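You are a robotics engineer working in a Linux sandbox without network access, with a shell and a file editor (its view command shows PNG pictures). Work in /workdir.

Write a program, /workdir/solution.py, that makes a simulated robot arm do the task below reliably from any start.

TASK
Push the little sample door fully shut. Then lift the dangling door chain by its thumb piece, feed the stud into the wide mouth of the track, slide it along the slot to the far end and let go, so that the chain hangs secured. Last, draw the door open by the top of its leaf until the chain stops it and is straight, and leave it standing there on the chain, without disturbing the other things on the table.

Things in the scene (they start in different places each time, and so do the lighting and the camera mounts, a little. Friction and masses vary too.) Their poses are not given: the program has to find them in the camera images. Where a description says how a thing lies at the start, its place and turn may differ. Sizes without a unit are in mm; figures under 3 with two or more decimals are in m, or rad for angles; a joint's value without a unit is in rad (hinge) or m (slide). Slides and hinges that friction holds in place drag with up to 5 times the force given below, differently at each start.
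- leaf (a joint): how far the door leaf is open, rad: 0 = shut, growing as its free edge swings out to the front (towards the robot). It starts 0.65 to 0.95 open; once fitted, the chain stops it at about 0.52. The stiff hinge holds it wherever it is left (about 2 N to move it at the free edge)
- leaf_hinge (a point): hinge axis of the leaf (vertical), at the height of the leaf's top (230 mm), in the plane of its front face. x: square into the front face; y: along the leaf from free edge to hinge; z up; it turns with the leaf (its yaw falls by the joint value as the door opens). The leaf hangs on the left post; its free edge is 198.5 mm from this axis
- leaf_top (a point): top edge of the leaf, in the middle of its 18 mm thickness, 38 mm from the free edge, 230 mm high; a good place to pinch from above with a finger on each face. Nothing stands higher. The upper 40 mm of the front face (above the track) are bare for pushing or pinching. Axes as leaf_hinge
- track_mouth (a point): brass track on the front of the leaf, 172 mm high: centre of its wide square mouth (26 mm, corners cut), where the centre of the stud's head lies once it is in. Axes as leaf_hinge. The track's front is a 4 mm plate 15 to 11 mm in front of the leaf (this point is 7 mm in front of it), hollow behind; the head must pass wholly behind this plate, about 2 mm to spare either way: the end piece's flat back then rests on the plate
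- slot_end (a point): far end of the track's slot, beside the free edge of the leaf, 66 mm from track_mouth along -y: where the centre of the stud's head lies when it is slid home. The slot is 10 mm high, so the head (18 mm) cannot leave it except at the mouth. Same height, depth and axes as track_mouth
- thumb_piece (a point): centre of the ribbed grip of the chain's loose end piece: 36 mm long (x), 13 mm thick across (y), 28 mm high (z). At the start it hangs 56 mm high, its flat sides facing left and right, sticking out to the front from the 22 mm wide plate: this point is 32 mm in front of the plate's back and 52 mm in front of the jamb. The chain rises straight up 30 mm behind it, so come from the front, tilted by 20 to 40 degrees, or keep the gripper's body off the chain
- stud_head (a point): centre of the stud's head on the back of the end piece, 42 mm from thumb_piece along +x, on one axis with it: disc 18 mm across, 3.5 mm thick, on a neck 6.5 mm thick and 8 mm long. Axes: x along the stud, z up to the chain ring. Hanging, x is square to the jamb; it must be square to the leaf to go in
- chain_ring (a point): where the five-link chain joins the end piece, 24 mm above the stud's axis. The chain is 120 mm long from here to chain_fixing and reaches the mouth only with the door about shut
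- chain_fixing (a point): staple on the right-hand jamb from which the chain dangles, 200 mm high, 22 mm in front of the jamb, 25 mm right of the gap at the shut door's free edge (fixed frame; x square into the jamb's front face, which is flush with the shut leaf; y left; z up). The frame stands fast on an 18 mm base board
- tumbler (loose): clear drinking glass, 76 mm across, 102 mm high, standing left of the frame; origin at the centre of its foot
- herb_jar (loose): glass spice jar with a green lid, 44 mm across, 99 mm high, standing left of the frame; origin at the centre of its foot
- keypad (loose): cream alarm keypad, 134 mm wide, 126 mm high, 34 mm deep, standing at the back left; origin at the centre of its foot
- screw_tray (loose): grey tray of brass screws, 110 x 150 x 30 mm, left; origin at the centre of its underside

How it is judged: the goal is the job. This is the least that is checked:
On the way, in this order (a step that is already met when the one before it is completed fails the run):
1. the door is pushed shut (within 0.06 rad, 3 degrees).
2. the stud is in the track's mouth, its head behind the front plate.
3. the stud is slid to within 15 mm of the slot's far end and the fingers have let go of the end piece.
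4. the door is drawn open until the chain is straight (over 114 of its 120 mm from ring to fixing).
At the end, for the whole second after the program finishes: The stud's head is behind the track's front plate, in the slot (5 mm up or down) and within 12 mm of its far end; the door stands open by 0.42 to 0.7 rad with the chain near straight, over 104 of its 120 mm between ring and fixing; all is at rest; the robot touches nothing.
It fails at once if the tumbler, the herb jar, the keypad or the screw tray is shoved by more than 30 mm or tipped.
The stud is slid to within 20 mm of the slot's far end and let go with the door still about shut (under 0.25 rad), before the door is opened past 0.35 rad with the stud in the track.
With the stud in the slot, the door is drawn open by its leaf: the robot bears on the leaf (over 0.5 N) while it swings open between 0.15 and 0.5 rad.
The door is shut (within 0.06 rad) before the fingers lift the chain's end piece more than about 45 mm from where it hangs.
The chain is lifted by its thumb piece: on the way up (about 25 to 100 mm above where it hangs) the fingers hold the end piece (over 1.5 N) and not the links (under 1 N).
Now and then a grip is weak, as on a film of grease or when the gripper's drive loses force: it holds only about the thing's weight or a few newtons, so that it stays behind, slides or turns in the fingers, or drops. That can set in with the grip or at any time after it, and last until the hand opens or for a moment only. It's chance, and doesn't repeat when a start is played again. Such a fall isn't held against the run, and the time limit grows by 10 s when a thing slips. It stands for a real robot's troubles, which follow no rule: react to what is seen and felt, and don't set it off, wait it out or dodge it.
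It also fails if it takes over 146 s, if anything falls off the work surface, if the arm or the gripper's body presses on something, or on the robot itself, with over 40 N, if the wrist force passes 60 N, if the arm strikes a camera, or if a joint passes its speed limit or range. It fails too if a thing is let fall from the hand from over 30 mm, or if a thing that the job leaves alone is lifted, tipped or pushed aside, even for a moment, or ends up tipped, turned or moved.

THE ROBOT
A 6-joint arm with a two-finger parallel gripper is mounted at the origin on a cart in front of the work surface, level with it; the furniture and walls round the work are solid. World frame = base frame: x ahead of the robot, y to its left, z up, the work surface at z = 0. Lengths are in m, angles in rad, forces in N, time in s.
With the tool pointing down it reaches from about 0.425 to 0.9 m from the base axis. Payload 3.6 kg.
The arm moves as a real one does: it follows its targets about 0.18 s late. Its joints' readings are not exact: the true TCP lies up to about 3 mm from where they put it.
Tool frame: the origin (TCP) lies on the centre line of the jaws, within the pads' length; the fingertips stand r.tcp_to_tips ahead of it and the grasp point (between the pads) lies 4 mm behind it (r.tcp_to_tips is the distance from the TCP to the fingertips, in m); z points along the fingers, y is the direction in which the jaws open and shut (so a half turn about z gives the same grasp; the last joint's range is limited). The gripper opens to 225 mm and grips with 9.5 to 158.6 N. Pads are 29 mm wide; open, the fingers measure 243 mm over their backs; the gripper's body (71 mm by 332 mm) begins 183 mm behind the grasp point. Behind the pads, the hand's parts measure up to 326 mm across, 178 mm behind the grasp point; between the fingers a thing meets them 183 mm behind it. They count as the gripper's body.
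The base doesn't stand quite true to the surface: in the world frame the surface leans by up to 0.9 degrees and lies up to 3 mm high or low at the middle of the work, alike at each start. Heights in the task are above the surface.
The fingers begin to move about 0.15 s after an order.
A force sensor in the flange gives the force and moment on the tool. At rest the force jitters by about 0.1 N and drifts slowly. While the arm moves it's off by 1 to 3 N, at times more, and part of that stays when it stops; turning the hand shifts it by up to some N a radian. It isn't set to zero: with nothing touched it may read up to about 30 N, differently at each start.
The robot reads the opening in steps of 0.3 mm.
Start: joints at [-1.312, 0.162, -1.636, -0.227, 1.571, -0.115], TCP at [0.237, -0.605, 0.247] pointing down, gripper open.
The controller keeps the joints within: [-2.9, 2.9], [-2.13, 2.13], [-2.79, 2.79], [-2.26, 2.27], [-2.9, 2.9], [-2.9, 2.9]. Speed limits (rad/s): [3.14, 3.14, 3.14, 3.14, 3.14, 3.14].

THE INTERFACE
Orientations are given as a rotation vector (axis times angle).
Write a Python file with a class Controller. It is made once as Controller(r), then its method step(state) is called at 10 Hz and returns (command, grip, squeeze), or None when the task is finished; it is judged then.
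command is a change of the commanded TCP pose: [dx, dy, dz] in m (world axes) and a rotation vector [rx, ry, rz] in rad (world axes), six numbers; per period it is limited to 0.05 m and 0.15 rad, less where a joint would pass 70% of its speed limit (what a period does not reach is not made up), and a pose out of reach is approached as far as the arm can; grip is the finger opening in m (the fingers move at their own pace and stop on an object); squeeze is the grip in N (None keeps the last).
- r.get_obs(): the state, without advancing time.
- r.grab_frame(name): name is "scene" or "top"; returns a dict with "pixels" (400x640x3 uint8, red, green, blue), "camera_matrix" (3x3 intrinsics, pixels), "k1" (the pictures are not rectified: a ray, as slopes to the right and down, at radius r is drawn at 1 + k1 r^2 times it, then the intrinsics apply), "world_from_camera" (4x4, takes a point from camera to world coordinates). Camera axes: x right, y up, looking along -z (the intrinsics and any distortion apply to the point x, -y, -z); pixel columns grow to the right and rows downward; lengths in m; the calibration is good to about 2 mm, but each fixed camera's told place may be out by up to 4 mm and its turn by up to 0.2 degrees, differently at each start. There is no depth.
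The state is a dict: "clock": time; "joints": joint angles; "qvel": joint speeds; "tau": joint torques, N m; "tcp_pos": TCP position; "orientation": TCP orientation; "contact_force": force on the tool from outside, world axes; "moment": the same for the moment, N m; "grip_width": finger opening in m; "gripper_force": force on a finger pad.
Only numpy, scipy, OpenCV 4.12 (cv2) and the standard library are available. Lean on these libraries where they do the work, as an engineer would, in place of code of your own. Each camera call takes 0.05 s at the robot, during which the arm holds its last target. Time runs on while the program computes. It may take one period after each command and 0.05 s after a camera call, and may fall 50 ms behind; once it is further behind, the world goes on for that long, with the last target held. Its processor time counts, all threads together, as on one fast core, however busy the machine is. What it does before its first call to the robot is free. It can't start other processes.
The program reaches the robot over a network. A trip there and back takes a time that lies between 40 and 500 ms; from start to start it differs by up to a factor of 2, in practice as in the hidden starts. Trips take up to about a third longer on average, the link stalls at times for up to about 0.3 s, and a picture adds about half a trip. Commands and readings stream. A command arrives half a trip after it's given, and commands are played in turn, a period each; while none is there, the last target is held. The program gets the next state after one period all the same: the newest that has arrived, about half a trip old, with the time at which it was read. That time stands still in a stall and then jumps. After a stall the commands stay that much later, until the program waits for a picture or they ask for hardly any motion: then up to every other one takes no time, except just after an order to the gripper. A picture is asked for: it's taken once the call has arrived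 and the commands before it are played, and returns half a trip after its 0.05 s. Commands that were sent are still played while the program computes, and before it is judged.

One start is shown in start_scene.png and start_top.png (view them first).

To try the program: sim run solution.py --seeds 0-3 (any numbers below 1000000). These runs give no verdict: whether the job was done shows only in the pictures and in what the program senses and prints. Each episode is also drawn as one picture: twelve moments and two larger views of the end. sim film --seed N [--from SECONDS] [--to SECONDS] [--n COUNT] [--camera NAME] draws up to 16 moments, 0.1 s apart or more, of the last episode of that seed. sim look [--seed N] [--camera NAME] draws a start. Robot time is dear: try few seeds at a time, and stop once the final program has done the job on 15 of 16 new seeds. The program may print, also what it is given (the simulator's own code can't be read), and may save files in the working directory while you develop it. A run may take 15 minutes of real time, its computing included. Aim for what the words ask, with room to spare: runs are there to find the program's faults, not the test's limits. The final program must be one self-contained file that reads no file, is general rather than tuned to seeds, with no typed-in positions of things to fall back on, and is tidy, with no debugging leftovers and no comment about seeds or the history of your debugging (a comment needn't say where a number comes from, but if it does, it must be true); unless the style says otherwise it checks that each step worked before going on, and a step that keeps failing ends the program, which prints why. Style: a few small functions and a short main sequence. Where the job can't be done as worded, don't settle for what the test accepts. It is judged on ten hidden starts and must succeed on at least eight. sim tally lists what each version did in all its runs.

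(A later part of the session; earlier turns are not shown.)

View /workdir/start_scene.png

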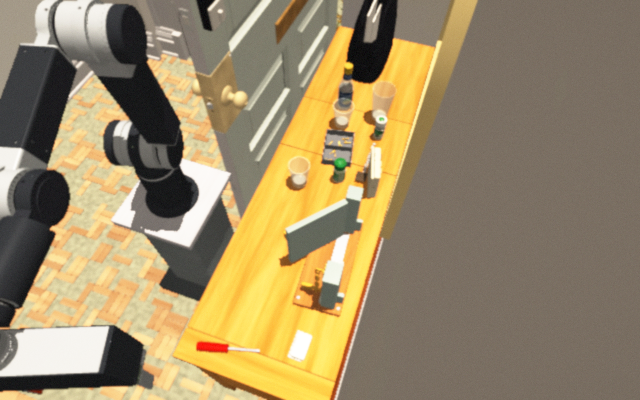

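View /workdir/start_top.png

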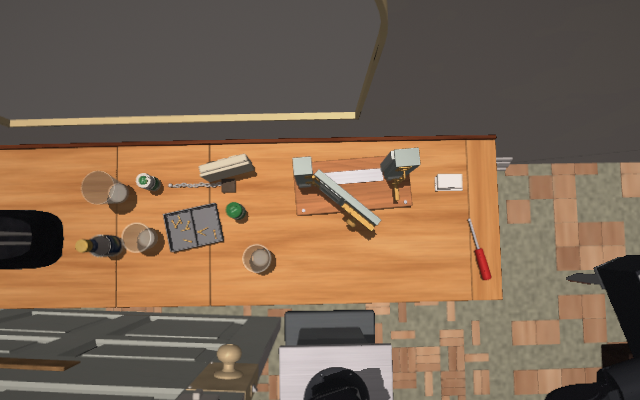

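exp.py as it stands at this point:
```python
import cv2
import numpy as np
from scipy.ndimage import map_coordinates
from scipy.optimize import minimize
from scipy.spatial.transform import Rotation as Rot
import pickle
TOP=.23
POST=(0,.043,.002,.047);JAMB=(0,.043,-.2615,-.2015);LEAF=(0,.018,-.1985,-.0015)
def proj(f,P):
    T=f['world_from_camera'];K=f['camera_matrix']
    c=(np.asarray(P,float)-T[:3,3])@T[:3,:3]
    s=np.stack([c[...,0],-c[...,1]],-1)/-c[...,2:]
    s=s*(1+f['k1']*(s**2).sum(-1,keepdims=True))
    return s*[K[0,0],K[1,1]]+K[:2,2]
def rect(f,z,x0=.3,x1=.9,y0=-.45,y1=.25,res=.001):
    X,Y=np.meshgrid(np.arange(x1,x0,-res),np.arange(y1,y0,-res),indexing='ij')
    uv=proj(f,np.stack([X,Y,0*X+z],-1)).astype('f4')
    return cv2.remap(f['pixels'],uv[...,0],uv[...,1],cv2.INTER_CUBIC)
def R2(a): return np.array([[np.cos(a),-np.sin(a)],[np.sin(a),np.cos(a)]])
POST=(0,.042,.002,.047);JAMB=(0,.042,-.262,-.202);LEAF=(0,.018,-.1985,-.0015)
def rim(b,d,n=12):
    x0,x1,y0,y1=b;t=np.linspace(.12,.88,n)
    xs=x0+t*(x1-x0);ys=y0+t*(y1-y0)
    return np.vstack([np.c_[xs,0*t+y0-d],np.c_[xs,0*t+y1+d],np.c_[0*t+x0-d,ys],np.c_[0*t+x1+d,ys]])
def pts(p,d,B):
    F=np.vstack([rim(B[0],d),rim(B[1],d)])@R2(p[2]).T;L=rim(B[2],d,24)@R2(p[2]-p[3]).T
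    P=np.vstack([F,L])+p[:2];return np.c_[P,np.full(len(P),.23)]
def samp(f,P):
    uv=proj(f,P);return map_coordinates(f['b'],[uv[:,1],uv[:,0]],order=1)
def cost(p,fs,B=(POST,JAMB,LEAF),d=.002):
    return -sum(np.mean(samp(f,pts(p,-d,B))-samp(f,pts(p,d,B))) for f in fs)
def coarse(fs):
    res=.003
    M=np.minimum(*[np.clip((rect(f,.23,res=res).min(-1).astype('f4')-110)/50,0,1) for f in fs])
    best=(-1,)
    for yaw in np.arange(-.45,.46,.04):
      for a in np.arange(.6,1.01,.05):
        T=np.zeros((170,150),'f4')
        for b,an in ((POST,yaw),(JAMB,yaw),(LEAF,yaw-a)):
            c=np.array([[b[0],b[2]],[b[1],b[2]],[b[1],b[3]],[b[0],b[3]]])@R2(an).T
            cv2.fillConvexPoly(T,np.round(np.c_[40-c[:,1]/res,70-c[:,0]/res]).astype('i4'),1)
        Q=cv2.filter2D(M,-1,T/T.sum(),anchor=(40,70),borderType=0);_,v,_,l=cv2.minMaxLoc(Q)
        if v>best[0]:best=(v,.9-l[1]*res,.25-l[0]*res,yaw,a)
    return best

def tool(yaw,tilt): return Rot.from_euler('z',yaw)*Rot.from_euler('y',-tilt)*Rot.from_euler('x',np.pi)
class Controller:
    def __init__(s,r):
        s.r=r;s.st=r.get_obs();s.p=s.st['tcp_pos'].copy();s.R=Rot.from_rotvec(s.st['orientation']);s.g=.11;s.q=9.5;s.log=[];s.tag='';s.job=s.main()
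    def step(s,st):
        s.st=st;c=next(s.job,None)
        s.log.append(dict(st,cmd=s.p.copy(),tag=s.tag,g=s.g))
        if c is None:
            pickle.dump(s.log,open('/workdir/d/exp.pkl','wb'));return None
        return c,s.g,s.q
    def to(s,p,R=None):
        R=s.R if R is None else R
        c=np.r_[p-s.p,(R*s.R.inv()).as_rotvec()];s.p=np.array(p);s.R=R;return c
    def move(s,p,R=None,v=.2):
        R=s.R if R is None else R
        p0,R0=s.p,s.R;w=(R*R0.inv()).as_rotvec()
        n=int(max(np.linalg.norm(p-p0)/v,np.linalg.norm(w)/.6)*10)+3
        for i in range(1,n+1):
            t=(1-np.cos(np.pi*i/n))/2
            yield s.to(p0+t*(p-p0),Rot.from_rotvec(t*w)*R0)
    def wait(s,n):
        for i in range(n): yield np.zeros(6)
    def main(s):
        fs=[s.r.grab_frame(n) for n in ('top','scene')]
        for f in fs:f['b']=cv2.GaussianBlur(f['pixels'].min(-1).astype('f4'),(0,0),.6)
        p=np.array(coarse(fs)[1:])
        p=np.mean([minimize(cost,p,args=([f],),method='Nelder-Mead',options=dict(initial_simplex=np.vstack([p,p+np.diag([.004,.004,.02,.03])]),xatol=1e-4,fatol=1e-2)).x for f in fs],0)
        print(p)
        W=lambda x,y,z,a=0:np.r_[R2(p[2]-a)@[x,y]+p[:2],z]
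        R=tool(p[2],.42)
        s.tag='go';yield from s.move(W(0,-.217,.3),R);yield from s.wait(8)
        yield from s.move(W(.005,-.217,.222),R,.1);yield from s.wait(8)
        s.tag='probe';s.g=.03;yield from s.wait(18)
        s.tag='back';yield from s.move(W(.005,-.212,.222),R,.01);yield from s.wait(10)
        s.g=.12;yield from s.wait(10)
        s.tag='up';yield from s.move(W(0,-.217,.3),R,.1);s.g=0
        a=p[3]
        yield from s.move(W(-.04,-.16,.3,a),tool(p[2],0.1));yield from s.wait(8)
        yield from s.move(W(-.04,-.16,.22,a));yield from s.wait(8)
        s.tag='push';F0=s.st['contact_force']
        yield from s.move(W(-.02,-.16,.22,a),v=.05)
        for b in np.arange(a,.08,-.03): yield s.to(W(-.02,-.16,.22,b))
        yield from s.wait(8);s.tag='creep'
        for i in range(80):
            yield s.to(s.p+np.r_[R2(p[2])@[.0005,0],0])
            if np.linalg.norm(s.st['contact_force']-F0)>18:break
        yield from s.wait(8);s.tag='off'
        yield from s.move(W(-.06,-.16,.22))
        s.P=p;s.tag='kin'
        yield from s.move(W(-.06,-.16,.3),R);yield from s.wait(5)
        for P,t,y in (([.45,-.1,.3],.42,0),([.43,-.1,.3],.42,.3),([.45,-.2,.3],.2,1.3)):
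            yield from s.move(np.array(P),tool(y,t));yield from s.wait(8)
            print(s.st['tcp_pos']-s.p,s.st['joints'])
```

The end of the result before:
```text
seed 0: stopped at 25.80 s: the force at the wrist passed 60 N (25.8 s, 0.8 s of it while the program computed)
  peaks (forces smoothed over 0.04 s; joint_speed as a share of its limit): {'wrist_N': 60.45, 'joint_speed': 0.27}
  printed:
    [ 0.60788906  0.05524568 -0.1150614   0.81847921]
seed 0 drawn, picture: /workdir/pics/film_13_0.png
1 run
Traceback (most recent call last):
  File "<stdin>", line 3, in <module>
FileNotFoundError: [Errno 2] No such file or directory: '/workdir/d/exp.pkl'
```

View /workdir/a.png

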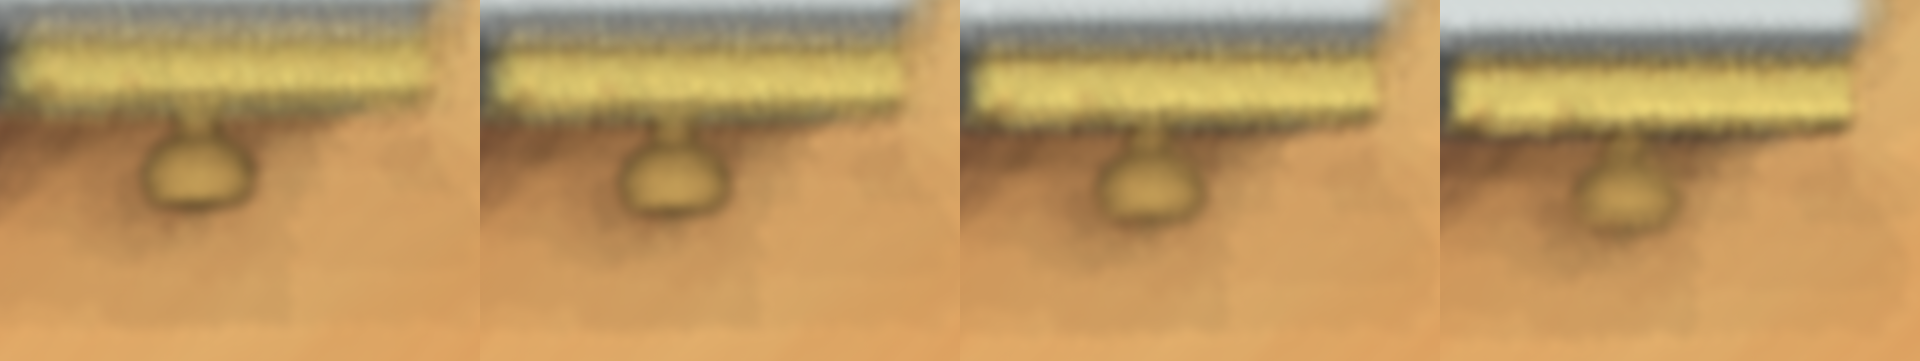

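View /workdir/pics/film_13_0.png

```bash
cd /workdir; python3 - <<'E'
s=open('exp.py').read()
s=s.replace("        if c is None:\n            pickle.dump(s.log,open('/workdir/d/exp.pkl','wb'));return None","        pickle.dump(s.log[-1],s.f);s.f.flush()\n        if c is None: return None")
s=s.replace("s.log=[];","s.log=[];s.f=open('/workdir/d/exp.pkl','wb');").replace(".0005,0","0.0002,0").replace(">18",">14").replace("range(80)","range(130)")
open('exp.py','w').write(s)
E
cat > show.py <<'E'
import pickle,numpy as np
np.set_printoptions(precision=1,suppress=True,linewidth=200)
def load(n):
    f=open(n,'rb');L=[]
    while 1:
        try:L.append(pickle.load(f))
        except Exception:return L
E
sim run exp.py --seeds 0
python3 - <<'E'
from show import *
L=load('d/exp.pkl');F0=L[0]['contact_force']
for i,l in enumerate(L):
    if l['tag'] in('probe','back','push','off') or i%5==0 or (l['tag']=='creep' and np.linalg.norm(l['contact_force']-F0)>8):print(l['tag'],'%.2f'%l['clock'],l['cmd']*1e3,(l['tcp_pos']-l['cmd'])*1e3,l['contact_force']-F0,'%.1f %.1f'%(l['grip_width']*1e3,l['gripper_force']),np.degrees(l['joints']).round(0))
E
```

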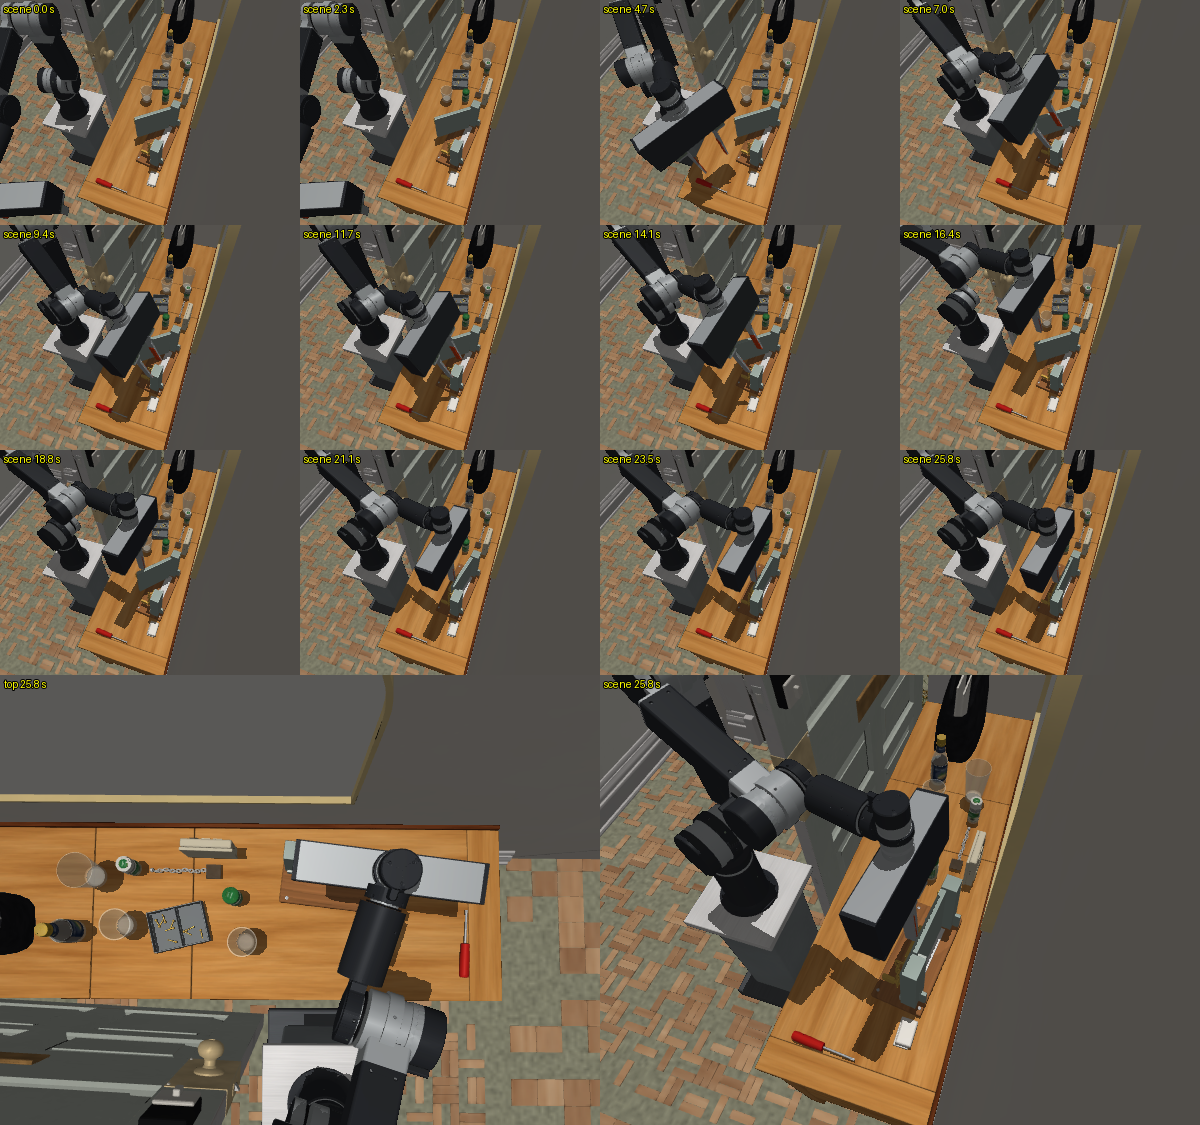

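```text
seed 0: stopped at 32.12 s: the force at the wrist passed 60 N (32.12 s, 0.79 s of it while the program computed)
  peaks (forces smoothed over 0.04 s; joint_speed as a share of its limit): {'wrist_N': 60.21, 'joint_speed': 0.27}
  printed:
    [ 0.60788906  0.05524568 -0.1150614   0.81847921]
seed 0 drawn, picture: /workdir/pics/film_14_0.png
1 run
go 0.00 [ 238.2 -603.7  246.2] [-0.9 -1.1 -0.1] [0. 0. 0.] 224.9 0.0 [-75.   9. -94. -13.  90.  -7.]
go 2.62 [ 268.3 -565.   250.9] [-31.  -39.9  -4.8] [ 0.2 -0.3  0.2] 224.9 0.0 [-75.   9. -94. -13.  90.  -7.]
go 3.12 [ 334.  -480.5  261.2] [ -91.5 -117.6  -13.5] [-0.5 -0.7 -0.3] 185.6 0.0 [-75.   8. -95. -14.  90.  -7.]
go 3.63 [ 418.9 -371.3  274.4] [-131.9 -170.6  -19.7] [-2.6 -0.8 -2.1] 117.2 0.0 [ -70.    2. -103.  -18.   92.  -11.]
go 4.12 [ 501.6 -265.   287.3] [-142.3 -184.4  -21.2] [-3.1 -2.6 -1.2] 110.0 0.0 [ -62.   -7. -113.  -23.   95.  -15.]
go 4.60 [ 561.3 -188.2  296.6] [-120.2 -156.2  -18. ] [-3.8 -0.1 -1.3] 110.0 0.0 [ -51.  -13. -121.  -30.   97.  -17.]
go 5.14 [ 583.  -160.3  300. ] [-58.6 -76.   -6. ] [-8.6 -3.  -5.6] 110.0 0.0 [ -37.  -15. -126.  -40.   99.  -19.]
go 5.65 [ 583.  -160.3  300. ] [-10.2 -13.3   0.3] [-7.3 -2.6 -1.9] 110.0 0.0 [ -30.  -13. -127.  -46.   99.  -19.]
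go 6.13 [ 583.5 -160.4  292.6] [-0.3  0.1  8. ] [-7.2 -3.1 -2.7] 110.0 0.0 [ -28.  -12. -127.  -48.   99.  -20.]
go 6.64 [ 586.9 -160.8  238.1] [-3.8  0.4 62.4] [-6.9 -3.2 -2.5] 110.0 0.0 [ -28.  -12. -127.  -48.   99.  -20.]
go 7.14 [ 587.9 -160.9  222. ] [-3.2  0.1 55. ] [-7.2 -2.3 -0.2] 110.0 0.0 [ -28.  -10. -130.  -53.   99.  -20.]
go 7.63 [ 587.9 -160.9  222. ] [-0.5 -0.1  5.8] [-7.1 -2.9 -3.5] 110.0 0.0 [ -28.   -4. -135.  -64.   98.  -20.]
probe 7.84 [ 587.9 -160.9  222. ] [-0.  -0.2  1. ] [-6.6 -2.8 -2.3] 110.0 0.0 [ -28.   -4. -136.  -65.   98.  -20.]
probe 7.94 [ 587.9 -160.9  222. ] [ 0.1 -0.3  0.8] [-6.7 -2.7 -2.1] 110.0 0.0 [ -28.   -4. -136.  -65.   98.  -20.]
probe 7.98 [ 587.9 -160.9  222. ] [ 0.1 -0.3  0.7] [-6.8 -3.  -2.3] 110.0 0.0 [ -28.   -3. -136.  -65.   98.  -20.]
probe 8.08 [ 587.9 -160.9  222. ] [ 0.1 -0.3  0.7] [-6.6 -2.7 -2.2] 110.0 0.0 [ -28.   -3. -136.  -65.   98.  -20.]
probe 8.24 [ 587.9 -160.9  222. ] [ 0.1 -0.3  0.6] [-6.8 -2.8 -1.9] 110.0 0.0 [ -28.   -3. -136.  -65.   98.  -19.]
probe 8.34 [ 587.9 -160.9  222. ] [ 0.1 -0.3  0.5] [-6.9 -2.8 -1.8] 110.0 0.0 [ -28.   -3. -136.  -65.   98.  -19.]
probe 8.43 [ 587.9 -160.9  222. ] [ 0.1 -0.3  0.6] [-6.9 -3.  -2. ] 110.0 0.0 [ -28.   -3. -136.  -65.   98.  -19.]
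probe 8.53 [ 587.9 -160.9  222. ] [ 0.1 -0.2  0.5] [-6.8 -2.7 -2. ] 110.0 0.0 [ -28.   -3. -136.  -65.   98.  -19.]
probe 8.61 [ 587.9 -160.9  222. ] [ 0.1 -0.2  0.5] [-6.7 -2.7 -2. ] 107.8 0.0 [ -28.   -3. -136.  -65.   98.  -19.]
probe 8.72 [ 587.9 -160.9  222. ] [ 0.  -0.6  0.5] [  5.5 -19.8 -10.9] 95.6 9.2 [ -28.   -3. -136.  -65.   98.  -19.]
probe 8.78 [ 587.9 -160.9  222. ] [-0.9 -3.4  0.4] [  8.6 -24.8 -11.6] 89.7 9.8 [ -28.   -3. -136.  -65.   98.  -19.]
probe 8.93 [ 587.9 -160.9  222. ] [-0.9 -3.5  0.4] [  6.1 -23.5  -9.8] 89.5 9.5 [ -28.   -3. -136.  -65.   98.  -19.]
probe 9.05 [ 587.9 -160.9  222. ] [-0.9 -3.5  0.4] [  6.1 -23.6 -10. ] 89.5 9.5 [ -28.   -3. -136.  -65.   98.  -19.]
probe 9.13 [ 587.9 -160.9  222. ] [-1.  -3.5  0.3] [  6.  -23.4  -9.9] 89.5 9.5 [ -28.   -3. -136.  -65.   98.  -19.]
probe 9.24 [ 587.9 -160.9  222. ] [-0.9 -3.5  0.4] [  6.  -23.5  -9.9] 89.5 9.5 [ -28.   -3. -136.  -65.   98.  -19.]
probe 9.34 [ 587.9 -160.9  222. ] [-0.9 -3.5  0.4] [  6.1 -23.5 -10. ] 89.5 9.5 [ -28.   -3. -136.  -65.   98.  -19.]
probe 9.43 [ 587.9 -160.9  222. ] [-1.  -3.6  0.4] [  6.2 -23.7  -9.9] 89.5 9.5 [ -28.   -3. -136.  -65.   98.  -19.]
probe 9.53 [ 587.9 -160.9  222. ] [-0.9 -3.5  0.4] [  6.2 -23.6 -10.1] 89.5 9.5 [ -28.   -3. -136.  -65.   98.  -19.]
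back 9.64 [ 588.  -160.6  222. ] [-1.  -3.8  0.4] [  6.3 -23.6 -10. ] 89.5 9.5 [ -28.   -3. -136.  -65.   98.  -19.]
back 9.74 [ 588.1 -160.   222. ] [-1.1 -4.5  0.4] [  5.7 -23.5  -9.9] 89.5 9.5 [ -28.   -3. -136.  -65.   98.  -19.]
back 9.84 [ 588.2 -159.   222. ] [-1.2 -5.5  0.4] [  6.1 -23.7  -9.8] 89.5 9.5 [ -28.   -3. -136.  -65.   98.  -19.]
back 9.93 [ 588.3 -157.9  222. ] [-1.3 -6.6  0.4] [  6.3 -23.6 -10. ] 89.5 9.5 [ -28.   -3. -136.  -65.   98.  -19.]
back 10.02 [ 588.4 -156.9  222. ] [-1.4 -7.6  0.4] [  5.9 -23.6  -9.8] 89.5 9.5 [ -28.   -3. -136.  -65.   98.  -19.]
back 10.13 [ 588.5 -156.2  222. ] [-1.5 -8.3  0.4] [  6.2 -23.7 -10. ] 89.5 9.5 [ -28.   -3. -136.  -65.   98.  -19.]
back 10.24 [ 588.5 -155.9  222. ] [-1.5 -8.5  0.3] [  6.2 -23.6  -9.7] 89.5 9.5 [ -28.   -3. -136.  -65.   98.  -19.]
back 10.32 [ 588.5 -155.9  222. ] [-1.5 -8.5  0.4] [  6.  -23.4  -9.8] 89.5 9.5 [ -28.   -3. -136.  -65.   98.  -19.]
back 10.43 [ 588.5 -155.9  222. ] [-1.5 -8.5  0.4] [  6.3 -23.6  -9.9] 89.5 9.5 [ -28.   -3. -136.  -65.   98.  -19.]
back 10.49 [ 588.5 -155.9  222. ] [-1.5 -8.5  0.4] [  6.  -23.7 -10. ] 89.5 9.5 [ -28.   -3. -136.  -65.   98.  -19.]
back 10.64 [ 588.5 -155.9  222. ] [-1.4 -8.2  0.4] [  6.9 -24.3 -12.9] 90.0 9.5 [ -28.   -3. -136.  -65.   98.  -19.]
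back 10.72 [ 588.5 -155.9  222. ] [-1.4 -7.7  0.4] [  4.7 -23.7 -12. ] 91.1 9.5 [ -28.   -3. -136.  -65.   98.  -19.]
back 10.82 [ 588.5 -155.9  222. ] [-1.2 -6.9  0.3] [  2.5 -23.7  -9. ] 92.8 9.5 [ -27.   -3. -136.  -65.   98.  -19.]
back 10.93 [ 588.5 -155.9  222. ] [-1.1 -6.3  0.3] [  1.2 -23.3  -7.7] 93.9 9.5 [ -27.   -3. -136.  -65.   98.  -19.]
back 11.03 [ 588.5 -155.9  222. ] [-1.1 -5.9  0.3] [  0.4 -23.2  -6.8] 94.7 9.5 [ -27.   -3. -136.  -65.   98.  -19.]
back 11.14 [ 588.5 -155.9  222. ] [-1.  -5.8  0.3] [ -0.2 -23.2  -6.6] 95.0 9.5 [ -27.   -3. -136.  -65.   98.  -19.]
back 11.24 [ 588.5 -155.9  222. ] [-1.  -5.8  0.3] [  0.1 -23.1  -6.8] 95.0 9.5 [ -27.   -3. -136.  -65.   98.  -19.]
back 11.34 [ 588.5 -155.9  222. ] [-1.  -5.7  0.3] [  0.  -23.   -6.8] 95.0 9.5 [ -27.   -3. -136.  -65.   98.  -19.]
back 11.42 [ 588.5 -155.9  222. ] [-1.  -5.7  0.3] [ -0.1 -23.3  -6.6] 95.0 9.5 [ -27.   -3. -136.  -65.   98.  -19.]
back 11.53 [ 588.5 -155.9  222. ] [-1.  -5.7  0.3] [ -0.  -23.2  -6.6] 95.0 9.5 [ -27.   -3. -136.  -65.   98.  -19.]
back 11.63 [ 588.5 -155.9  222. ] [-1.  -5.7  0.3] [ -0.2 -23.2  -6.5] 95.0 9.5 [ -27.   -3. -136.  -65.   98.  -19.]
back 11.74 [ 588.5 -155.9  222. ] [-1.  -5.7  0.3] [ -0.  -23.1  -6.7] 95.0 9.5 [ -27.   -3. -136.  -65.   98.  -19.]
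back 11.84 [ 588.5 -155.9  222. ] [-1.  -5.7  0.3] [ -0.1 -23.3  -6.7] 95.0 9.5 [ -27.   -3. -136.  -65.   98.  -19.]
back 11.94 [ 588.5 -155.9  222. ] [-1.  -5.7  0.3] [ -0.  -22.9  -6.6] 95.0 9.5 [ -27.   -3. -136.  -65.   98.  -19.]
back 12.03 [ 588.5 -155.9  222. ] [-1.  -5.7  0.3] [  0.1 -23.3  -6.7] 95.0 9.5 [ -27.   -3. -136.  -65.   98.  -19.]
back 12.12 [ 588.5 -155.9  222. ] [-0.7 -4.2  0. ] [-6.  -3.3 -3.1] 98.9 0.0 [ -27.   -3. -136.  -65.   98.  -19.]
back 12.22 [ 588.5 -155.9  222. ] [-0.5 -2.3 -0.3] [-7.2 -3.2 -2.4] 110.8 0.0 [ -27.   -3. -136.  -65.   98.  -19.]
up 12.57 [ 586.6 -157.4  248.9] [  2.1   1.  -27.2] [-6.9 -3.  -2.3] 119.9 0.0 [ -27.   -3. -136.  -65.   98.  -19.]
up 13.12 [ 583.1 -160.2  298.1] [  4.6   4.6 -75.8] [-6.6 -3.4 -1.8] 119.9 0.0 [ -27.   -4. -136.  -65.   98.  -19.]
up 13.64 [ 551.1 -122.2  300. ] [ 33.6 -32.8 -34.6] [-7.6 -2.9 -3.4] 119.9 0.0 [ -27.   -9. -131.  -55.   98.  -19.]
up 14.14 [474.2 -30.1 300. ] [ 106.6 -126.5   -1. ] [-6.7 -4.7 -2.9] 114.4 0.0 [ -28.  -12. -127.  -47.   99.  -19.]
up 14.58 [455.5  -7.8 300. ] [ 80.4 -95.7  -0.1] [-6.  -3.1 -2.9] 56.2 0.0 [ -22.  -18. -124.  -32.   95.  -15.]
up 15.12 [455.5  -7.8 300. ] [ 8.  -9.3 -0. ] [-8.6 -1.4 -0.5] 0.6 0.0 [ -12.  -24. -118.  -11.   91.   -6.]
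up 15.64 [455.5  -7.8 240. ] [ 0.1 -0.3 60.4] [-7.3 -3.4 -0.7] 0.6 0.0 [ -11.  -24. -117.   -9.   90.   -4.]
up 16.12 [455.5  -7.8 220. ] [ 0.8 -0.3 79.5] [-7.1 -2.9  2.4] 0.6 0.0 [ -11.  -24. -117.   -9.   90.   -4.]
up 16.64 [455.5  -7.8 220. ] [ 1.4 -0.5 11. ] [-7.7 -2.4 -1.2] 0.6 0.0 [ -11.  -22. -128.  -22.   90.   -4.]
push 16.73 [456.3  -8.9 220. ] [0.4 0.6 6.5] [-7.6 -2.1 -0.7] 0.6 0.0 [ -11.  -22. -129.  -23.   90.   -4.]
push 16.83 [458.5 -11.8 220. ] [-2.2  3.6  3.7] [-7.4 -2.6 -0.6] 0.6 0.0 [ -11.  -22. -129.  -23.   90.   -4.]
push 16.92 [461.4 -15.8 220. ] [-5.4  7.7  2.4] [-7.4 -3.  -0.5] 0.6 0.0 [ -11.  -22. -129.  -23.   90.   -4.]
push 16.99 [464.4 -19.9 220. ] [-8.5 11.8  1.7] [-7.4 -3.2 -0.2] 0.6 0.0 [ -11.  -22. -129.  -24.   90.   -4.]
push 17.13 [466.6 -22.8 220. ] [-10.9  14.7   0.9] [-7.5 -2.8  0.3] 0.6 0.0 [ -11.  -21. -129.  -24.   90.   -4.]
push 17.24 [467.4 -23.9 220. ] [-11.7  15.8   0.7] [-7.5 -2.9  0. ] 0.6 0.0 [ -11.  -21. -129.  -24.   90.   -4.]
push 17.32 [467.4 -23.9 220. ] [-11.7  15.8   0.6] [-7.4 -3.  -0.1] 0.6 0.0 [ -11.  -21. -129.  -24.   90.   -4.]
push 17.44 [469.8 -28.1 220. ] [-14.1  20.    0.5] [-7.7 -3.1 -0.2] 0.6 0.0 [ -11.  -21. -129.  -24.   90.   -4.]
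push 17.54 [472.4 -32.2 220. ] [-16.5  24.   -0.2] [-7.8 -2.8 -0.2] 0.6 0.0 [ -11.  -21. -129.  -24.   90.   -4.]
push 17.62 [475.1 -36.2 220. ] [-18.8  27.   -1.5] [-7.8 -1.4 -0.7] 0.6 0.0 [ -11.  -21. -129.  -24.   90.   -4.]
push 17.67 [477.9 -40.1 220. ] [-21.4  29.8  -2.4] [-8.5 -1.9 -0.1] 0.6 0.0 [ -11.  -21. -129.  -24.   90.   -4.]
push 17.84 [480.8 -44.  220. ] [-20.1  26.4  -2.8] [-7.4 -2.2 -0.3] 0.6 0.0 [ -12.  -20. -129.  -24.   90.   -5.]
push 17.92 [483.8 -47.8 220. ] [-20.6  27.1  -1.7] [-7.1 -2.3 -0.4] 0.6 0.0 [ -12.  -20. -129.  -24.   90.   -6.]
push 18.02 [487.  -51.4 220. ] [-21.5  27.9  -0.7] [-7.7 -3.  -0.5] 0.6 0.0 [ -12.  -20. -128.  -24.   90.   -6.]
push 18.14 [490.2 -55.  220. ] [-23.2  30.   -0.2] [-8.7 -2.1 -0.4] 0.6 0.0 [ -13.  -19. -128.  -25.   90.   -6.]
push 18.24 [493.6 -58.5 220. ] [-24.6  30.9   0.1] [-8.9 -3.1 -1.1] 0.6 0.0 [ -13.  -19. -128.  -25.   91.   -6.]
push 18.32 [497.1 -61.9 220. ] [-26.2  31.7   0.1] [-10.1  -0.9   1.3] 0.6 1.6 [ -13.  -19. -128.  -25.   91.   -7.]
push 18.42 [500.6 -65.1 220. ] [-27.3  31.7   0.2] [-10.1   0.6   0.4] 0.6 1.7 [ -14.  -18. -128.  -25.   91.   -7.]
push 18.49 [504.3 -68.3 220. ] [-28.9  32.1   0.2] [-8.6  1.6 -0.7] 0.6 1.8 [ -14.  -18. -127.  -25.   91.   -7.]
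push 18.57 [508.  -71.4 220. ] [-30.2  32.    0.2] [-8.6  2.5 -0.7] 0.6 1.8 [ -14.  -18. -127.  -25.   91.   -8.]
push 18.74 [511.9 -74.3 220. ] [-29.1  28.2   0.4] [-8.5  1.7 -0.3] 0.6 1.8 [ -15.  -17. -127.  -26.   91.   -8.]
push 18.82 [515.8 -77.1 220. ] [-30.8  28.1   0.4] [-8.6  3.3 -0.7] 0.6 1.8 [ -15.  -16. -126.  -26.   91.   -9.]
push 18.90 [519.8 -79.8 220. ] [-32.1  27.7   0.4] [-8.1  2.  -0.9] 0.6 1.7 [ -16.  -16. -126.  -26.   91.   -9.]
push 19.02 [523.9 -82.4 220. ] [-32.1  25.7   0.5] [-8.9  1.5 -0.9] 0.6 1.7 [ -16.  -15. -126.  -26.   91.   -9.]
push 19.12 [528.1 -84.9 220. ] [-33.2  25.    0.5] [-9.3  1.7  0. ] 0.6 1.7 [ -16.  -15. -125.  -26.   91.  -10.]
push 19.24 [532.3 -87.2 220. ] [-33.   23.2   0.5] [-10.    2.1  -0.4] 0.6 1.7 [ -17.  -14. -125.  -27.   91.  -10.]
push 19.34 [536.6 -89.4 220. ] [-33.8  22.1   0.4] [-9.4  1.4 -1.8] 0.6 1.7 [ -17.  -13. -124.  -27.   91.  -10.]
push 19.43 [541.  -91.5 220. ] [-35.   21.6   0.5] [-9.2  1.9 -1. ] 0.6 1.7 [ -17.  -13. -124.  -27.   91.  -10.]
push 19.48 [545.4 -93.4 220. ] [-37.3  21.8   0.5] [-9.8  1.6 -0.8] 0.6 1.7 [ -17.  -12. -124.  -27.   91.  -11.]
push 19.62 [549.9 -95.2 220. ] [-36.3  19.5   0.5] [-9.4  2.2 -0.6] 0.6 1.7 [ -17.  -11. -123.  -27.   91.  -11.]
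push 19.74 [554.4 -96.9 220. ] [-36.2  17.9   0.5] [-10.2   1.5  -0.4] 0.6 1.7 [ -18.  -11. -122.  -27.   91.  -11.]
push 19.80 [554.4 -96.9 220. ] [-33.9  16.4   0.5] [-10.1   1.8  -0.7] 0.6 1.7 [ -18.  -10. -122.  -27.   91.  -11.]
push 19.93 [554.4 -96.9 220. ] [-28.4  13.    0.5] [-10.    1.3  -0.6] 0.6 1.7 [ -18.   -9. -121.  -28.   91.  -11.]
push 20.03 [554.4 -96.9 220. ] [-24.2  10.6   0.5] [-10.    1.2  -0.8] 0.6 1.7 [ -18.   -9. -121.  -28.   91.  -11.]
push 20.14 [554.4 -96.9 220. ] [-19.5   8.1   0.5] [-9.9  0.5 -0.6] 0.6 1.7 [ -18.   -8. -120.  -28.   91.  -12.]
push 20.21 [554.4 -96.9 220. ] [-16.6   6.7   0.5] [-10.6   1.2  -0.3] 0.6 1.7 [ -18.   -8. -120.  -28.   91.  -12.]
push 20.31 [554.4 -96.9 220. ] [-12.2   4.7   0.5] [-10.1   1.7  -0.9] 0.6 1.7 [ -18.   -7. -119.  -28.   91.  -12.]
push 20.43 [554.4 -96.9 220. ] [-6.7  2.3  0.4] [-10.3   1.3  -0.4] 0.6 1.7 [ -18.   -6. -119.  -28.   91.  -12.]
push 20.52 [554.4 -96.9 220. ] [-3.2  0.9  0.5] [-9.9  0.4 -0.5] 0.6 1.6 [ -18.   -6. -118.  -28.   91.  -12.]
creep 20.64 [554.6 -96.9 220. ] [-1.  -0.   0.5] [-9.6  0.3 -0.8] 0.6 1.5 [ -18.   -5. -118.  -28.   91.  -12.]
creep 20.74 [554.8 -96.9 220. ] [-0.6 -0.2  0.5] [-10.2   1.1  -1. ] 0.6 1.5 [ -18.   -5. -118.  -28.   91.  -12.]
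creep 20.83 [555. -97. 220.] [-0.7 -0.2  0.5] [-10.2   1.   -0.3] 0.6 1.5 [ -18.   -5. -118.  -28.   91.  -12.]
creep 20.89 [555.2 -97.  220. ] [-0.8 -0.2  0.5] [-10.1   0.9  -0.7] 0.6 1.5 [ -18.   -5. -118.  -28.   91.  -12.]
creep 20.99 [555.4 -97.  220. ] [-1.  -0.2  0.5] [-10.2   1.2  -0.8] 0.6 1.5 [ -18.   -5. -118.  -28.   91.  -12.]
creep 21.11 [555.6 -97.  220. ] [-1.1 -0.2  0.5] [-10.2   1.1  -0.6] 0.6 1.5 [ -18.   -5. -118.  -28.   91.  -12.]
creep 21.24 [555.8 -97.  220. ] [-1.3 -0.2  0.5] [-10.2   1.1  -0.7] 0.6 1.5 [ -18.   -5. -118.  -28.   91.  -12.]
creep 21.35 [556.  -97.1 220. ] [-1.5 -0.1  0.5] [-10.5   0.2  -0.7] 0.6 1.5 [ -18.   -5. -118.  -28.   91.  -12.]
creep 21.44 [556.2 -97.1 220. ] [-1.6 -0.1  0.5] [-10.5   0.6  -0.5] 0.6 1.5 [ -18.   -5. -118.  -28.   91.  -12.]
creep 21.52 [556.4 -97.1 220. ] [-1.6 -0.1  0.5] [-10.5   0.9  -0.8] 0.6 1.5 [ -18.   -5. -118.  -28.   91.  -12.]
creep 21.59 [556.6 -97.1 220. ] [-1.7 -0.2  0.5] [-10.3   0.7  -0.9] 0.6 1.5 [ -18.   -5. -118.  -28.   91.  -12.]
creep 21.74 [556.8 -97.2 220. ] [-1.6 -0.2  0.5] [-10.3   1.   -0.8] 0.6 1.5 [ -18.   -5. -118.  -28.   91.  -12.]
creep 21.83 [557.  -97.2 220. ] [-1.6 -0.2  0.5] [-10.    1.5  -0.6] 0.6 1.5 [ -18.   -5. -118.  -28.   91.  -12.]
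creep 21.93 [557.2 -97.2 220. ] [-1.6 -0.3  0.5] [-10.1   1.2  -0.3] 0.6 1.5 [ -18.   -5. -118.  -28.   91.  -12.]
creep 22.04 [557.4 -97.2 220. ] [-1.6 -0.3  0.5] [-10.3   1.3  -0.5] 0.6 1.5 [ -18.   -5. -118.  -28.   91.  -12.]
creep 22.13 [557.6 -97.2 220. ] [-1.7 -0.4  0.5] [-10.3   1.2  -0.5] 0.6 1.5 [ -18.   -5. -118.  -28.   91.  -12.]
creep 22.15 [557.8 -97.3 220. ] [-1.8 -0.3  0.5] [-10.5   1.3  -0.8] 0.6 1.5 [ -18.   -5. -118.  -28.   91.  -12.]
creep 22.15 [558.  -97.3 220. ] [-2.  -0.3  0.5] [-10.5   1.3  -0.8] 0.6 1.5 [ -18.   -5. -118.  -28.   91.  -12.]
creep 22.44 [558.2 -97.3 220. ] [-1.6 -0.5  0.5] [-10.3   1.2  -0.6] 0.6 1.5 [ -18.   -5. -118.  -28.   91.  -12.]
creep 22.55 [558.4 -97.3 220. ] [-1.7 -0.6  0.5] [-10.5   0.8  -0.8] 0.6 1.5 [ -18.   -5. -118.  -28.   91.  -12.]
creep 22.64 [558.6 -97.4 220. ] [-1.7 -0.6  0.5] [-10.5   1.1  -0.6] 0.6 1.5 [ -18.   -5. -118.  -28.   91.  -12.]
creep 22.72 [558.8 -97.4 220. ] [-1.7 -0.6  0.5] [-10.2   1.3  -0.5] 0.6 1.5 [ -18.   -5. -117.  -28.   91.  -12.]
creep 22.84 [559.  -97.4 220. ] [-1.7 -0.7  0.5] [-10.    1.1  -0.7] 0.6 1.5 [ -18.   -5. -117.  -28.   91.  -12.]
creep 22.91 [559.2 -97.4 220. ] [-1.7 -0.7  0.5] [-10.4   1.5  -0.4] 0.6 1.5 [ -18.   -5. -117.  -28.   91.  -12.]
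creep 22.98 [559.4 -97.5 220. ] [-1.8 -0.7  0.5] [-10.4   1.1  -0.6] 0.6 1.5 [ -18.   -5. -117.  -28.   91.  -12.]
creep 23.09 [559.6 -97.5 220. ] [-1.8 -0.7  0.5] [-10.2   0.8  -0.5] 0.6 1.5 [ -18.   -5. -117.  -28.   91.  -12.]
creep 23.24 [559.8 -97.5 220. ] [-1.7 -0.7  0.5] [-11.   -1.3  -0.5] 0.6 1.5 [ -18.   -5. -117.  -28.   91.  -12.]
creep 23.34 [560.  -97.5 220. ] [-1.6 -0.6  0.5] [-11.1  -3.4  -0.8] 0.6 1.5 [ -18.   -5. -117.  -28.   91.  -12.]
creep 23.43 [560.2 -97.5 220. ] [-1.6 -0.5  0.5] [-11.5  -4.6  -0.7] 0.6 1.5 [ -18.   -5. -117.  -28.   91.  -12.]
creep 23.50 [560.4 -97.6 220. ] [-1.7 -0.4  0.5] [-11.5  -4.5  -0.8] 0.6 1.5 [ -18.   -4. -117.  -28.   91.  -12.]
creep 23.64 [560.6 -97.6 220. ] [-1.6 -0.3  0.5] [-11.7  -5.1  -0.7] 0.6 1.5 [ -18.   -4. -117.  -28.   91.  -12.]
creep 23.74 [560.8 -97.6 220. ] [-1.6 -0.2  0.5] [-11.6  -5.1  -0.6] 0.6 1.5 [ -18.   -4. -117.  -28.   91.  -12.]
creep 23.81 [561.  -97.6 220. ] [-1.6 -0.2  0.5] [-11.7  -5.2  -0.6] 0.6 1.5 [ -18.   -4. -117.  -28.   91.  -12.]
creep 23.93 [561.2 -97.7 220. ] [-1.6 -0.1  0.5] [-11.4  -5.1  -0.8] 0.6 1.5 [ -18.   -4. -117.  -28.   91.  -12.]
creep 24.04 [561.4 -97.7 220. ] [-1.5 -0.2  0.5] [-11.8  -5.1  -0.7] 0.6 1.5 [ -18.   -4. -117.  -28.   91.  -12.]
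creep 24.06 [561.6 -97.7 220. ] [-1.7 -0.1  0.5] [-11.7  -5.4  -0.8] 0.6 1.5 [ -18.   -4. -117.  -28.   91.  -12.]
creep 24.06 [561.8 -97.7 220. ] [-1.9 -0.1  0.5] [-11.7  -5.4  -0.8] 0.6 1.5 [ -18.   -4. -117.  -28.   91.  -12.]
creep 24.30 [562.  -97.8 220. ] [-1.6 -0.1  0.6] [-11.4  -5.5  -0.5] 0.6 1.5 [ -18.   -4. -117.  -28.   91.  -12.]
creep 24.41 [562.2 -97.8 220. ] [-1.6 -0.1  0.5] [-11.6  -5.4  -0.3] 0.6 1.5 [ -18.   -4. -117.  -28.   91.  -12.]
creep 24.52 [562.4 -97.8 220. ] [-1.6 -0.1  0.5] [-11.7  -5.6  -0.2] 0.6 1.5 [ -18.   -4. -117.  -28.   91.  -12.]
creep 24.63 [562.6 -97.8 220. ] [-1.7 -0.1  0.5] [-11.7  -5.3  -0.5] 0.6 1.5 [ -18.   -4. -117.  -28.   91.  -12.]
creep 24.72 [562.8 -97.8 220. ] [-1.7 -0.   0.5] [-12.   -5.3  -0.4] 0.6 1.5 [ -18.   -4. -117.  -28.   91.  -12.]
creep 24.84 [563.  -97.9 220. ] [-1.6 -0.1  0.5] [-11.4  -5.2  -0.1] 0.6 1.5 [ -18.   -4. -117.  -28.   91.  -12.]
creep 24.93 [563.2 -97.9 220. ] [-1.7 -0.1  0.5] [-11.9  -5.2  -0.2] 0.6 1.5 [ -18.   -4. -117.  -28.   91.  -12.]
creep 25.03 [563.4 -97.9 220. ] [-1.6 -0.1  0.5] [-11.6  -5.2  -0.3] 0.6 1.5 [ -18.   -4. -117.  -28.   91.  -12.]
creep 25.12 [563.6 -97.9 220. ] [-1.6 -0.1  0.5] [-11.8  -5.5  -0.3] 0.6 1.5 [ -18.   -4. -117.  -28.   91.  -12.]
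creep 25.23 [563.8 -98.  220. ] [-1.5 -0.1  0.5] [-11.5  -5.8  -0.3] 0.6 1.5 [ -18.   -4. -117.  -29.   91.  -12.]
creep 25.34 [564. -98. 220.] [-1.5 -0.1  0.5] [-11.9  -5.4  -0.3] 0.6 1.5 [ -18.   -4. -117.  -29.   91.  -12.]
creep 25.42 [564.2 -98.  220. ] [-1.6 -0.1  0.5] [-11.6  -5.2  -0.3] 0.6 1.5 [ -18.   -4. -117.  -29.   91.  -12.]
creep 25.50 [564.4 -98.  220. ] [-1.6 -0.   0.5] [-11.6  -5.2  -0.4] 0.6 1.5 [ -18.   -4. -117.  -29.   91.  -12.]
creep 25.60 [564.6 -98.1 220. ] [-1.7 -0.   0.5] [-11.7  -5.8  -0.3] 0.6 1.5 [ -18.   -4. -117.  -29.   91.  -12.]
creep 25.70 [564.8 -98.1 220. ] [-1.7 -0.1  0.5] [-11.8  -5.7   0. ] 0.6 1.5 [ -18.   -4. -117.  -29.   91.  -12.]
creep 25.79 [565.  -98.1 220. ] [-1.6 -0.1  0.5] [-11.7  -5.5  -0.1] 0.6 1.5 [ -18.   -4. -117.  -29.   91.  -12.]
creep 25.94 [565.2 -98.1 220. ] [-1.6 -0.   0.5] [-11.5  -5.4  -0.2] 0.6 1.5 [ -18.   -4. -117.  -29.   91.  -12.]
creep 26.03 [565.4 -98.1 220. ] [-1.6 -0.1  0.5] [-11.6  -5.7   0.2] 0.6 1.5 [ -18.   -4. -117.  -29.   91.  -12.]
creep 26.11 [565.6 -98.2 220. ] [-1.6 -0.   0.5] [-11.4  -5.6   0.3] 0.6 1.5 [ -18.   -4. -117.  -29.   91.  -12.]
creep 26.23 [565.8 -98.2 220. ] [-1.6 -0.   0.4] [-11.7  -5.7  -0.1] 0.6 1.5 [ -18.   -4. -117.  -29.   91.  -12.]
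creep 26.32 [566.  -98.2 220. ] [-1.6 -0.   0.5] [-11.7  -5.7  -0.3] 0.6 1.5 [ -18.   -4. -117.  -29.   91.  -12.]
creep 26.45 [566.2 -98.2 220. ] [-1.6 -0.1  0.5] [-11.7  -5.7  -0.3] 0.6 1.5 [ -18.   -4. -117.  -29.   91.  -11.]
creep 26.53 [566.4 -98.3 220. ] [-1.6 -0.   0.5] [-11.6  -5.5  -0.3] 0.6 1.5 [ -18.   -4. -117.  -29.   91.  -11.]
creep 26.62 [566.6 -98.3 220. ] [-1.6 -0.   0.5] [-11.7  -5.9  -0.2] 0.6 1.5 [ -18.   -4. -117.  -29.   91.  -11.]
creep 26.73 [566.8 -98.3 220. ] [-1.6 -0.   0.5] [-11.8  -5.9  -0.3] 0.6 1.5 [ -18.   -4. -116.  -29.   91.  -11.]
creep 26.83 [567.  -98.3 220. ] [-1.6 -0.   0.5] [-11.9  -5.8  -0.2] 0.6 1.5 [ -18.   -4. -116.  -29.   91.  -11.]
creep 26.92 [567.2 -98.4 220. ] [-1.6 -0.   0.5] [-11.7  -5.6  -0.5] 0.6 1.5 [ -18.   -4. -116.  -29.   91.  -11.]
creep 26.92 [567.3 -98.4 220. ] [-1.8 -0.   0.5] [-11.7  -5.6  -0.5] 0.6 1.5 [ -18.   -4. -116.  -29.   91.  -11.]
creep 27.14 [567.5 -98.4 220. ] [-1.6 -0.   0.4] [-11.7  -5.9  -0.6] 0.6 1.5 [ -18.   -3. -116.  -29.   91.  -11.]
creep 27.20 [567.7 -98.4 220. ] [-1.7 -0.   0.5] [-11.8  -5.9  -0.4] 0.6 1.5 [ -18.   -3. -116.  -29.   91.  -11.]
creep 27.34 [567.9 -98.4 220. ] [-1.6 -0.1  0.5] [-11.5  -5.6  -0.4] 0.6 1.5 [ -18.   -3. -116.  -29.   91.  -11.]
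creep 27.44 [568.1 -98.5 220. ] [-1.6 -0.   0.5] [-11.6  -5.5  -0.5] 0.6 1.5 [ -18.   -3. -116.  -29.   91.  -11.]
creep 27.55 [568.3 -98.5 220. ] [-1.6  0.   0.5] [-11.6  -5.6  -0.6] 0.6 1.5 [ -18.   -3. -116.  -29.   91.  -11.]
creep 27.62 [568.5 -98.5 220. ] [-1.7  0.   0.5] [-11.6  -5.6  -0.3] 0.6 1.6 [ -18.   -3. -116.  -29.   91.  -11.]
creep 27.68 [568.7 -98.5 220. ] [-1.8  0.   0.5] [-11.8  -5.6  -0.7] 0.6 1.5 [ -18.   -3. -116.  -29.   91.  -11.]
creep 27.84 [568.9 -98.6 220. ] [-1.5  0.   0.5] [-11.8  -5.6  -0.5] 0.6 1.5 [ -18.   -3. -116.  -29.   91.  -11.]
creep 27.90 [569.1 -98.6 220. ] [-1.6 -0.   0.5] [-11.7  -5.9  -0.5] 0.6 1.5 [ -18.   -3. -116.  -29.   91.  -11.]
creep 28.03 [569.3 -98.6 220. ] [-1.5 -0.   0.5] [-11.6  -5.6  -0.2] 0.6 1.5 [ -18.   -3. -116.  -29.   91.  -11.]
creep 28.12 [569.5 -98.6 220. ] [-1.5 -0.   0.5] [-11.8  -5.4  -0.4] 0.6 1.5 [ -18.   -3. -116.  -29.   91.  -11.]
creep 28.23 [569.7 -98.6 220. ] [-1.5 -0.   0.5] [-11.8  -5.7  -0.5] 0.6 1.5 [ -18.   -3. -116.  -29.   91.  -11.]
creep 28.31 [569.9 -98.7 220. ] [-1.5  0.   0.5] [-11.8  -5.7  -0.6] 0.6 1.5 [ -18.   -3. -116.  -29.   91.  -11.]
creep 28.42 [570.1 -98.7 220. ] [-1.5 -0.   0.5] [-11.9  -5.6  -0.2] 0.6 1.5 [ -18.   -3. -116.  -29.   91.  -11.]
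creep 28.42 [570.3 -98.7 220. ] [-1.7  0.   0.5] [-11.9  -5.6  -0.2] 0.6 1.5 [ -18.   -3. -116.  -29.   91.  -11.]
creep 28.42 [570.5 -98.7 220. ] [-1.9  0.   0.5] [-11.9  -5.6  -0.2] 0.6 1.5 [ -18.   -3. -116.  -29.   91.  -11.]
creep 28.74 [570.7 -98.8 220. ] [-1.5  0.   0.5] [-11.6  -5.   -0.4] 0.6 1.5 [ -18.   -3. -116.  -29.   91.  -11.]
creep 28.81 [570.9 -98.8 220. ] [-1.6 -0.   0.5] [-11.4  -5.   -0.2] 0.6 1.5 [ -18.   -3. -116.  -29.   91.  -11.]
creep 28.92 [571.1 -98.8 220. ] [-1.6 -0.   0.5] [-11.5  -5.2  -0.5] 0.6 1.5 [ -18.   -3. -116.  -29.   91.  -11.]
creep 28.99 [571.3 -98.8 220. ] [-1.7  0.   0.5] [-11.4  -5.1  -0.2] 0.6 1.5 [ -18.   -3. -116.  -29.   91.  -11.]
creep 29.14 [571.5 -98.9 220. ] [-1.6 -0.   0.5] [-11.2  -5.4  -0.1] 0.6 1.5 [ -18.   -3. -116.  -29.   91.  -11.]
creep 29.25 [571.7 -98.9 220. ] [-1.6 -0.1  0.4] [-11.8  -5.2  -0.1] 0.6 1.6 [ -18.   -3. -116.  -29.   91.  -11.]
creep 29.34 [571.9 -98.9 220. ] [-1.6 -0.   0.5] [-11.5  -5.2   0.2] 0.6 1.6 [ -18.   -3. -116.  -29.   91.  -11.]
creep 29.43 [572.1 -98.9 220. ] [-1.7 -0.   0.4] [-11.5  -5.4   0.3] 0.6 1.6 [ -18.   -3. -116.  -29.   91.  -11.]
creep 29.53 [572.3 -98.9 220. ] [-1.6 -0.1  0.5] [-11.4  -4.   -1.1] 0.6 1.5 [ -18.   -3. -116.  -29.   91.  -11.]
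creep 29.60 [572.5 -99.  220. ] [-1.5 -0.1  0.5] [-11.7  -4.6  -0.8] 0.6 1.6 [ -18.   -3. -116.  -29.   91.  -11.]
creep 29.66 [572.7 -99.  220. ] [-1.6 -0.   0.4] [-11.4  -4.8  -1. ] 0.6 1.6 [ -18.   -3. -116.  -29.   91.  -11.]
creep 29.80 [572.9 -99.  220. ] [-1.6 -0.1  0.5] [-11.6  -4.5  -0.8] 0.6 1.6 [ -18.   -3. -116.  -29.   91.  -11.]
creep 29.94 [573.1 -99.  220. ] [-1.5 -0.1  0.5] [-11.4  -4.1  -1.2] 0.6 1.6 [ -18.   -3. -116.  -29.   91.  -11.]
creep 30.03 [573.3 -99.1 220. ] [-1.5 -0.1  0.5] [-11.6  -4.5  -1.1] 0.6 1.6 [ -18.   -3. -116.  -29.   91.  -11.]
creep 30.13 [573.5 -99.1 220. ] [-1.5 -0.1  0.5] [-11.7  -4.4  -1. ] 0.6 1.6 [ -18.   -3. -116.  -29.   91.  -11.]
creep 30.15 [573.7 -99.1 220. ] [-1.7 -0.   0.5] [-11.6  -4.5  -0.9] 0.6 1.6 [ -18.   -3. -116.  -29.   91.  -11.]
creep 30.34 [573.9 -99.1 220. ] [-1.5 -0.   0.5] [-11.3  -4.3  -1. ] 0.6 1.6 [ -18.   -3. -116.  -29.   91.  -11.]
creep 30.43 [574.1 -99.2 220. ] [-1.6 -0.   0.5] [-11.4  -4.7  -1. ] 0.6 1.6 [ -18.   -3. -116.  -29.   91.  -11.]
creep 30.46 [574.3 -99.2 220. ] [-1.7 -0.   0.5] [-11.4  -4.4  -0.9] 0.6 1.6 [ -18.   -3. -116.  -29.   91.  -11.]
creep 30.64 [574.5 -99.2 220. ] [-1.6 -0.   0.5] [-11.5  -4.3  -0.9] 0.6 1.7 [ -18.   -3. -115.  -29.   91.  -11.]
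creep 30.74 [574.7 -99.2 220. ] [-1.5 -0.   0.5] [-11.7  -4.   -0.7] 0.6 1.7 [ -18.   -2. -115.  -29.   91.  -11.]
creep 30.82 [574.9 -99.2 220. ] [-1.5 -0.   0.5] [-11.4  -4.3  -0.6] 0.6 1.7 [ -18.   -2. -115.  -29.   91.  -11.]
creep 30.91 [575.1 -99.3 220. ] [-1.6 -0.   0.5] [-11.6  -4.4  -0.3] 0.6 1.7 [ -18.   -2. -115.  -29.   91.  -11.]
creep 31.02 [575.3 -99.3 220. ] [-1.5 -0.   0.5] [-11.4  -4.4  -0.6] 0.6 1.7 [ -18.   -2. -115.  -29.   91.  -11.]
creep 31.12 [575.5 -99.3 220. ] [-1.6 -0.   0.5] [-11.5  -4.6  -0.5] 0.6 1.7 [ -18.   -2. -115.  -29.   91.  -11.]
creep 31.22 [575.7 -99.3 220. ] [-1.6 -0.   0.4] [-13.3  -4.3   0.8] 0.6 2.7 [ -18.   -2. -115.  -29.   91.  -11.]
creep 31.32 [575.9 -99.4 220. ] [-1.7 -0.1  0.4] [-18.3  -2.3   3.9] 0.6 5.2 [ -18.   -2. -115.  -29.   91.  -11.]
creep 31.44 [575.9 -99.4 220. ] [-1.6 -0.1  0.4] [-24.1  -1.    7.6] 0.6 8.2 [ -18.   -2. -115.  -29.   91.  -11.]
creep 31.54 [575.9 -99.4 220. ] [-1.6 -0.1  0.4] [-29.4   0.4  10.8] 0.6 10.9 [ -18.   -2. -115.  -29.   91.  -11.]
creep 31.64 [575.9 -99.4 220. ] [-1.5 -0.1  0.3] [-35.    1.8  13.9] 0.6 13.7 [ -18.   -2. -115.  -29.   91.  -11.]
creep 31.74 [575.9 -99.4 220. ] [-1.4 -0.1  0.3] [-40.5   3.2  17.4] 0.6 16.5 [ -18.   -2. -115.  -29.   91.  -11.]
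creep 31.82 [575.9 -99.4 220. ] [-1.4 -0.1  0.3] [-44.6   4.2  20.2] 0.6 18.7 [ -18.   -2. -115.  -29.   91.  -11.]
```

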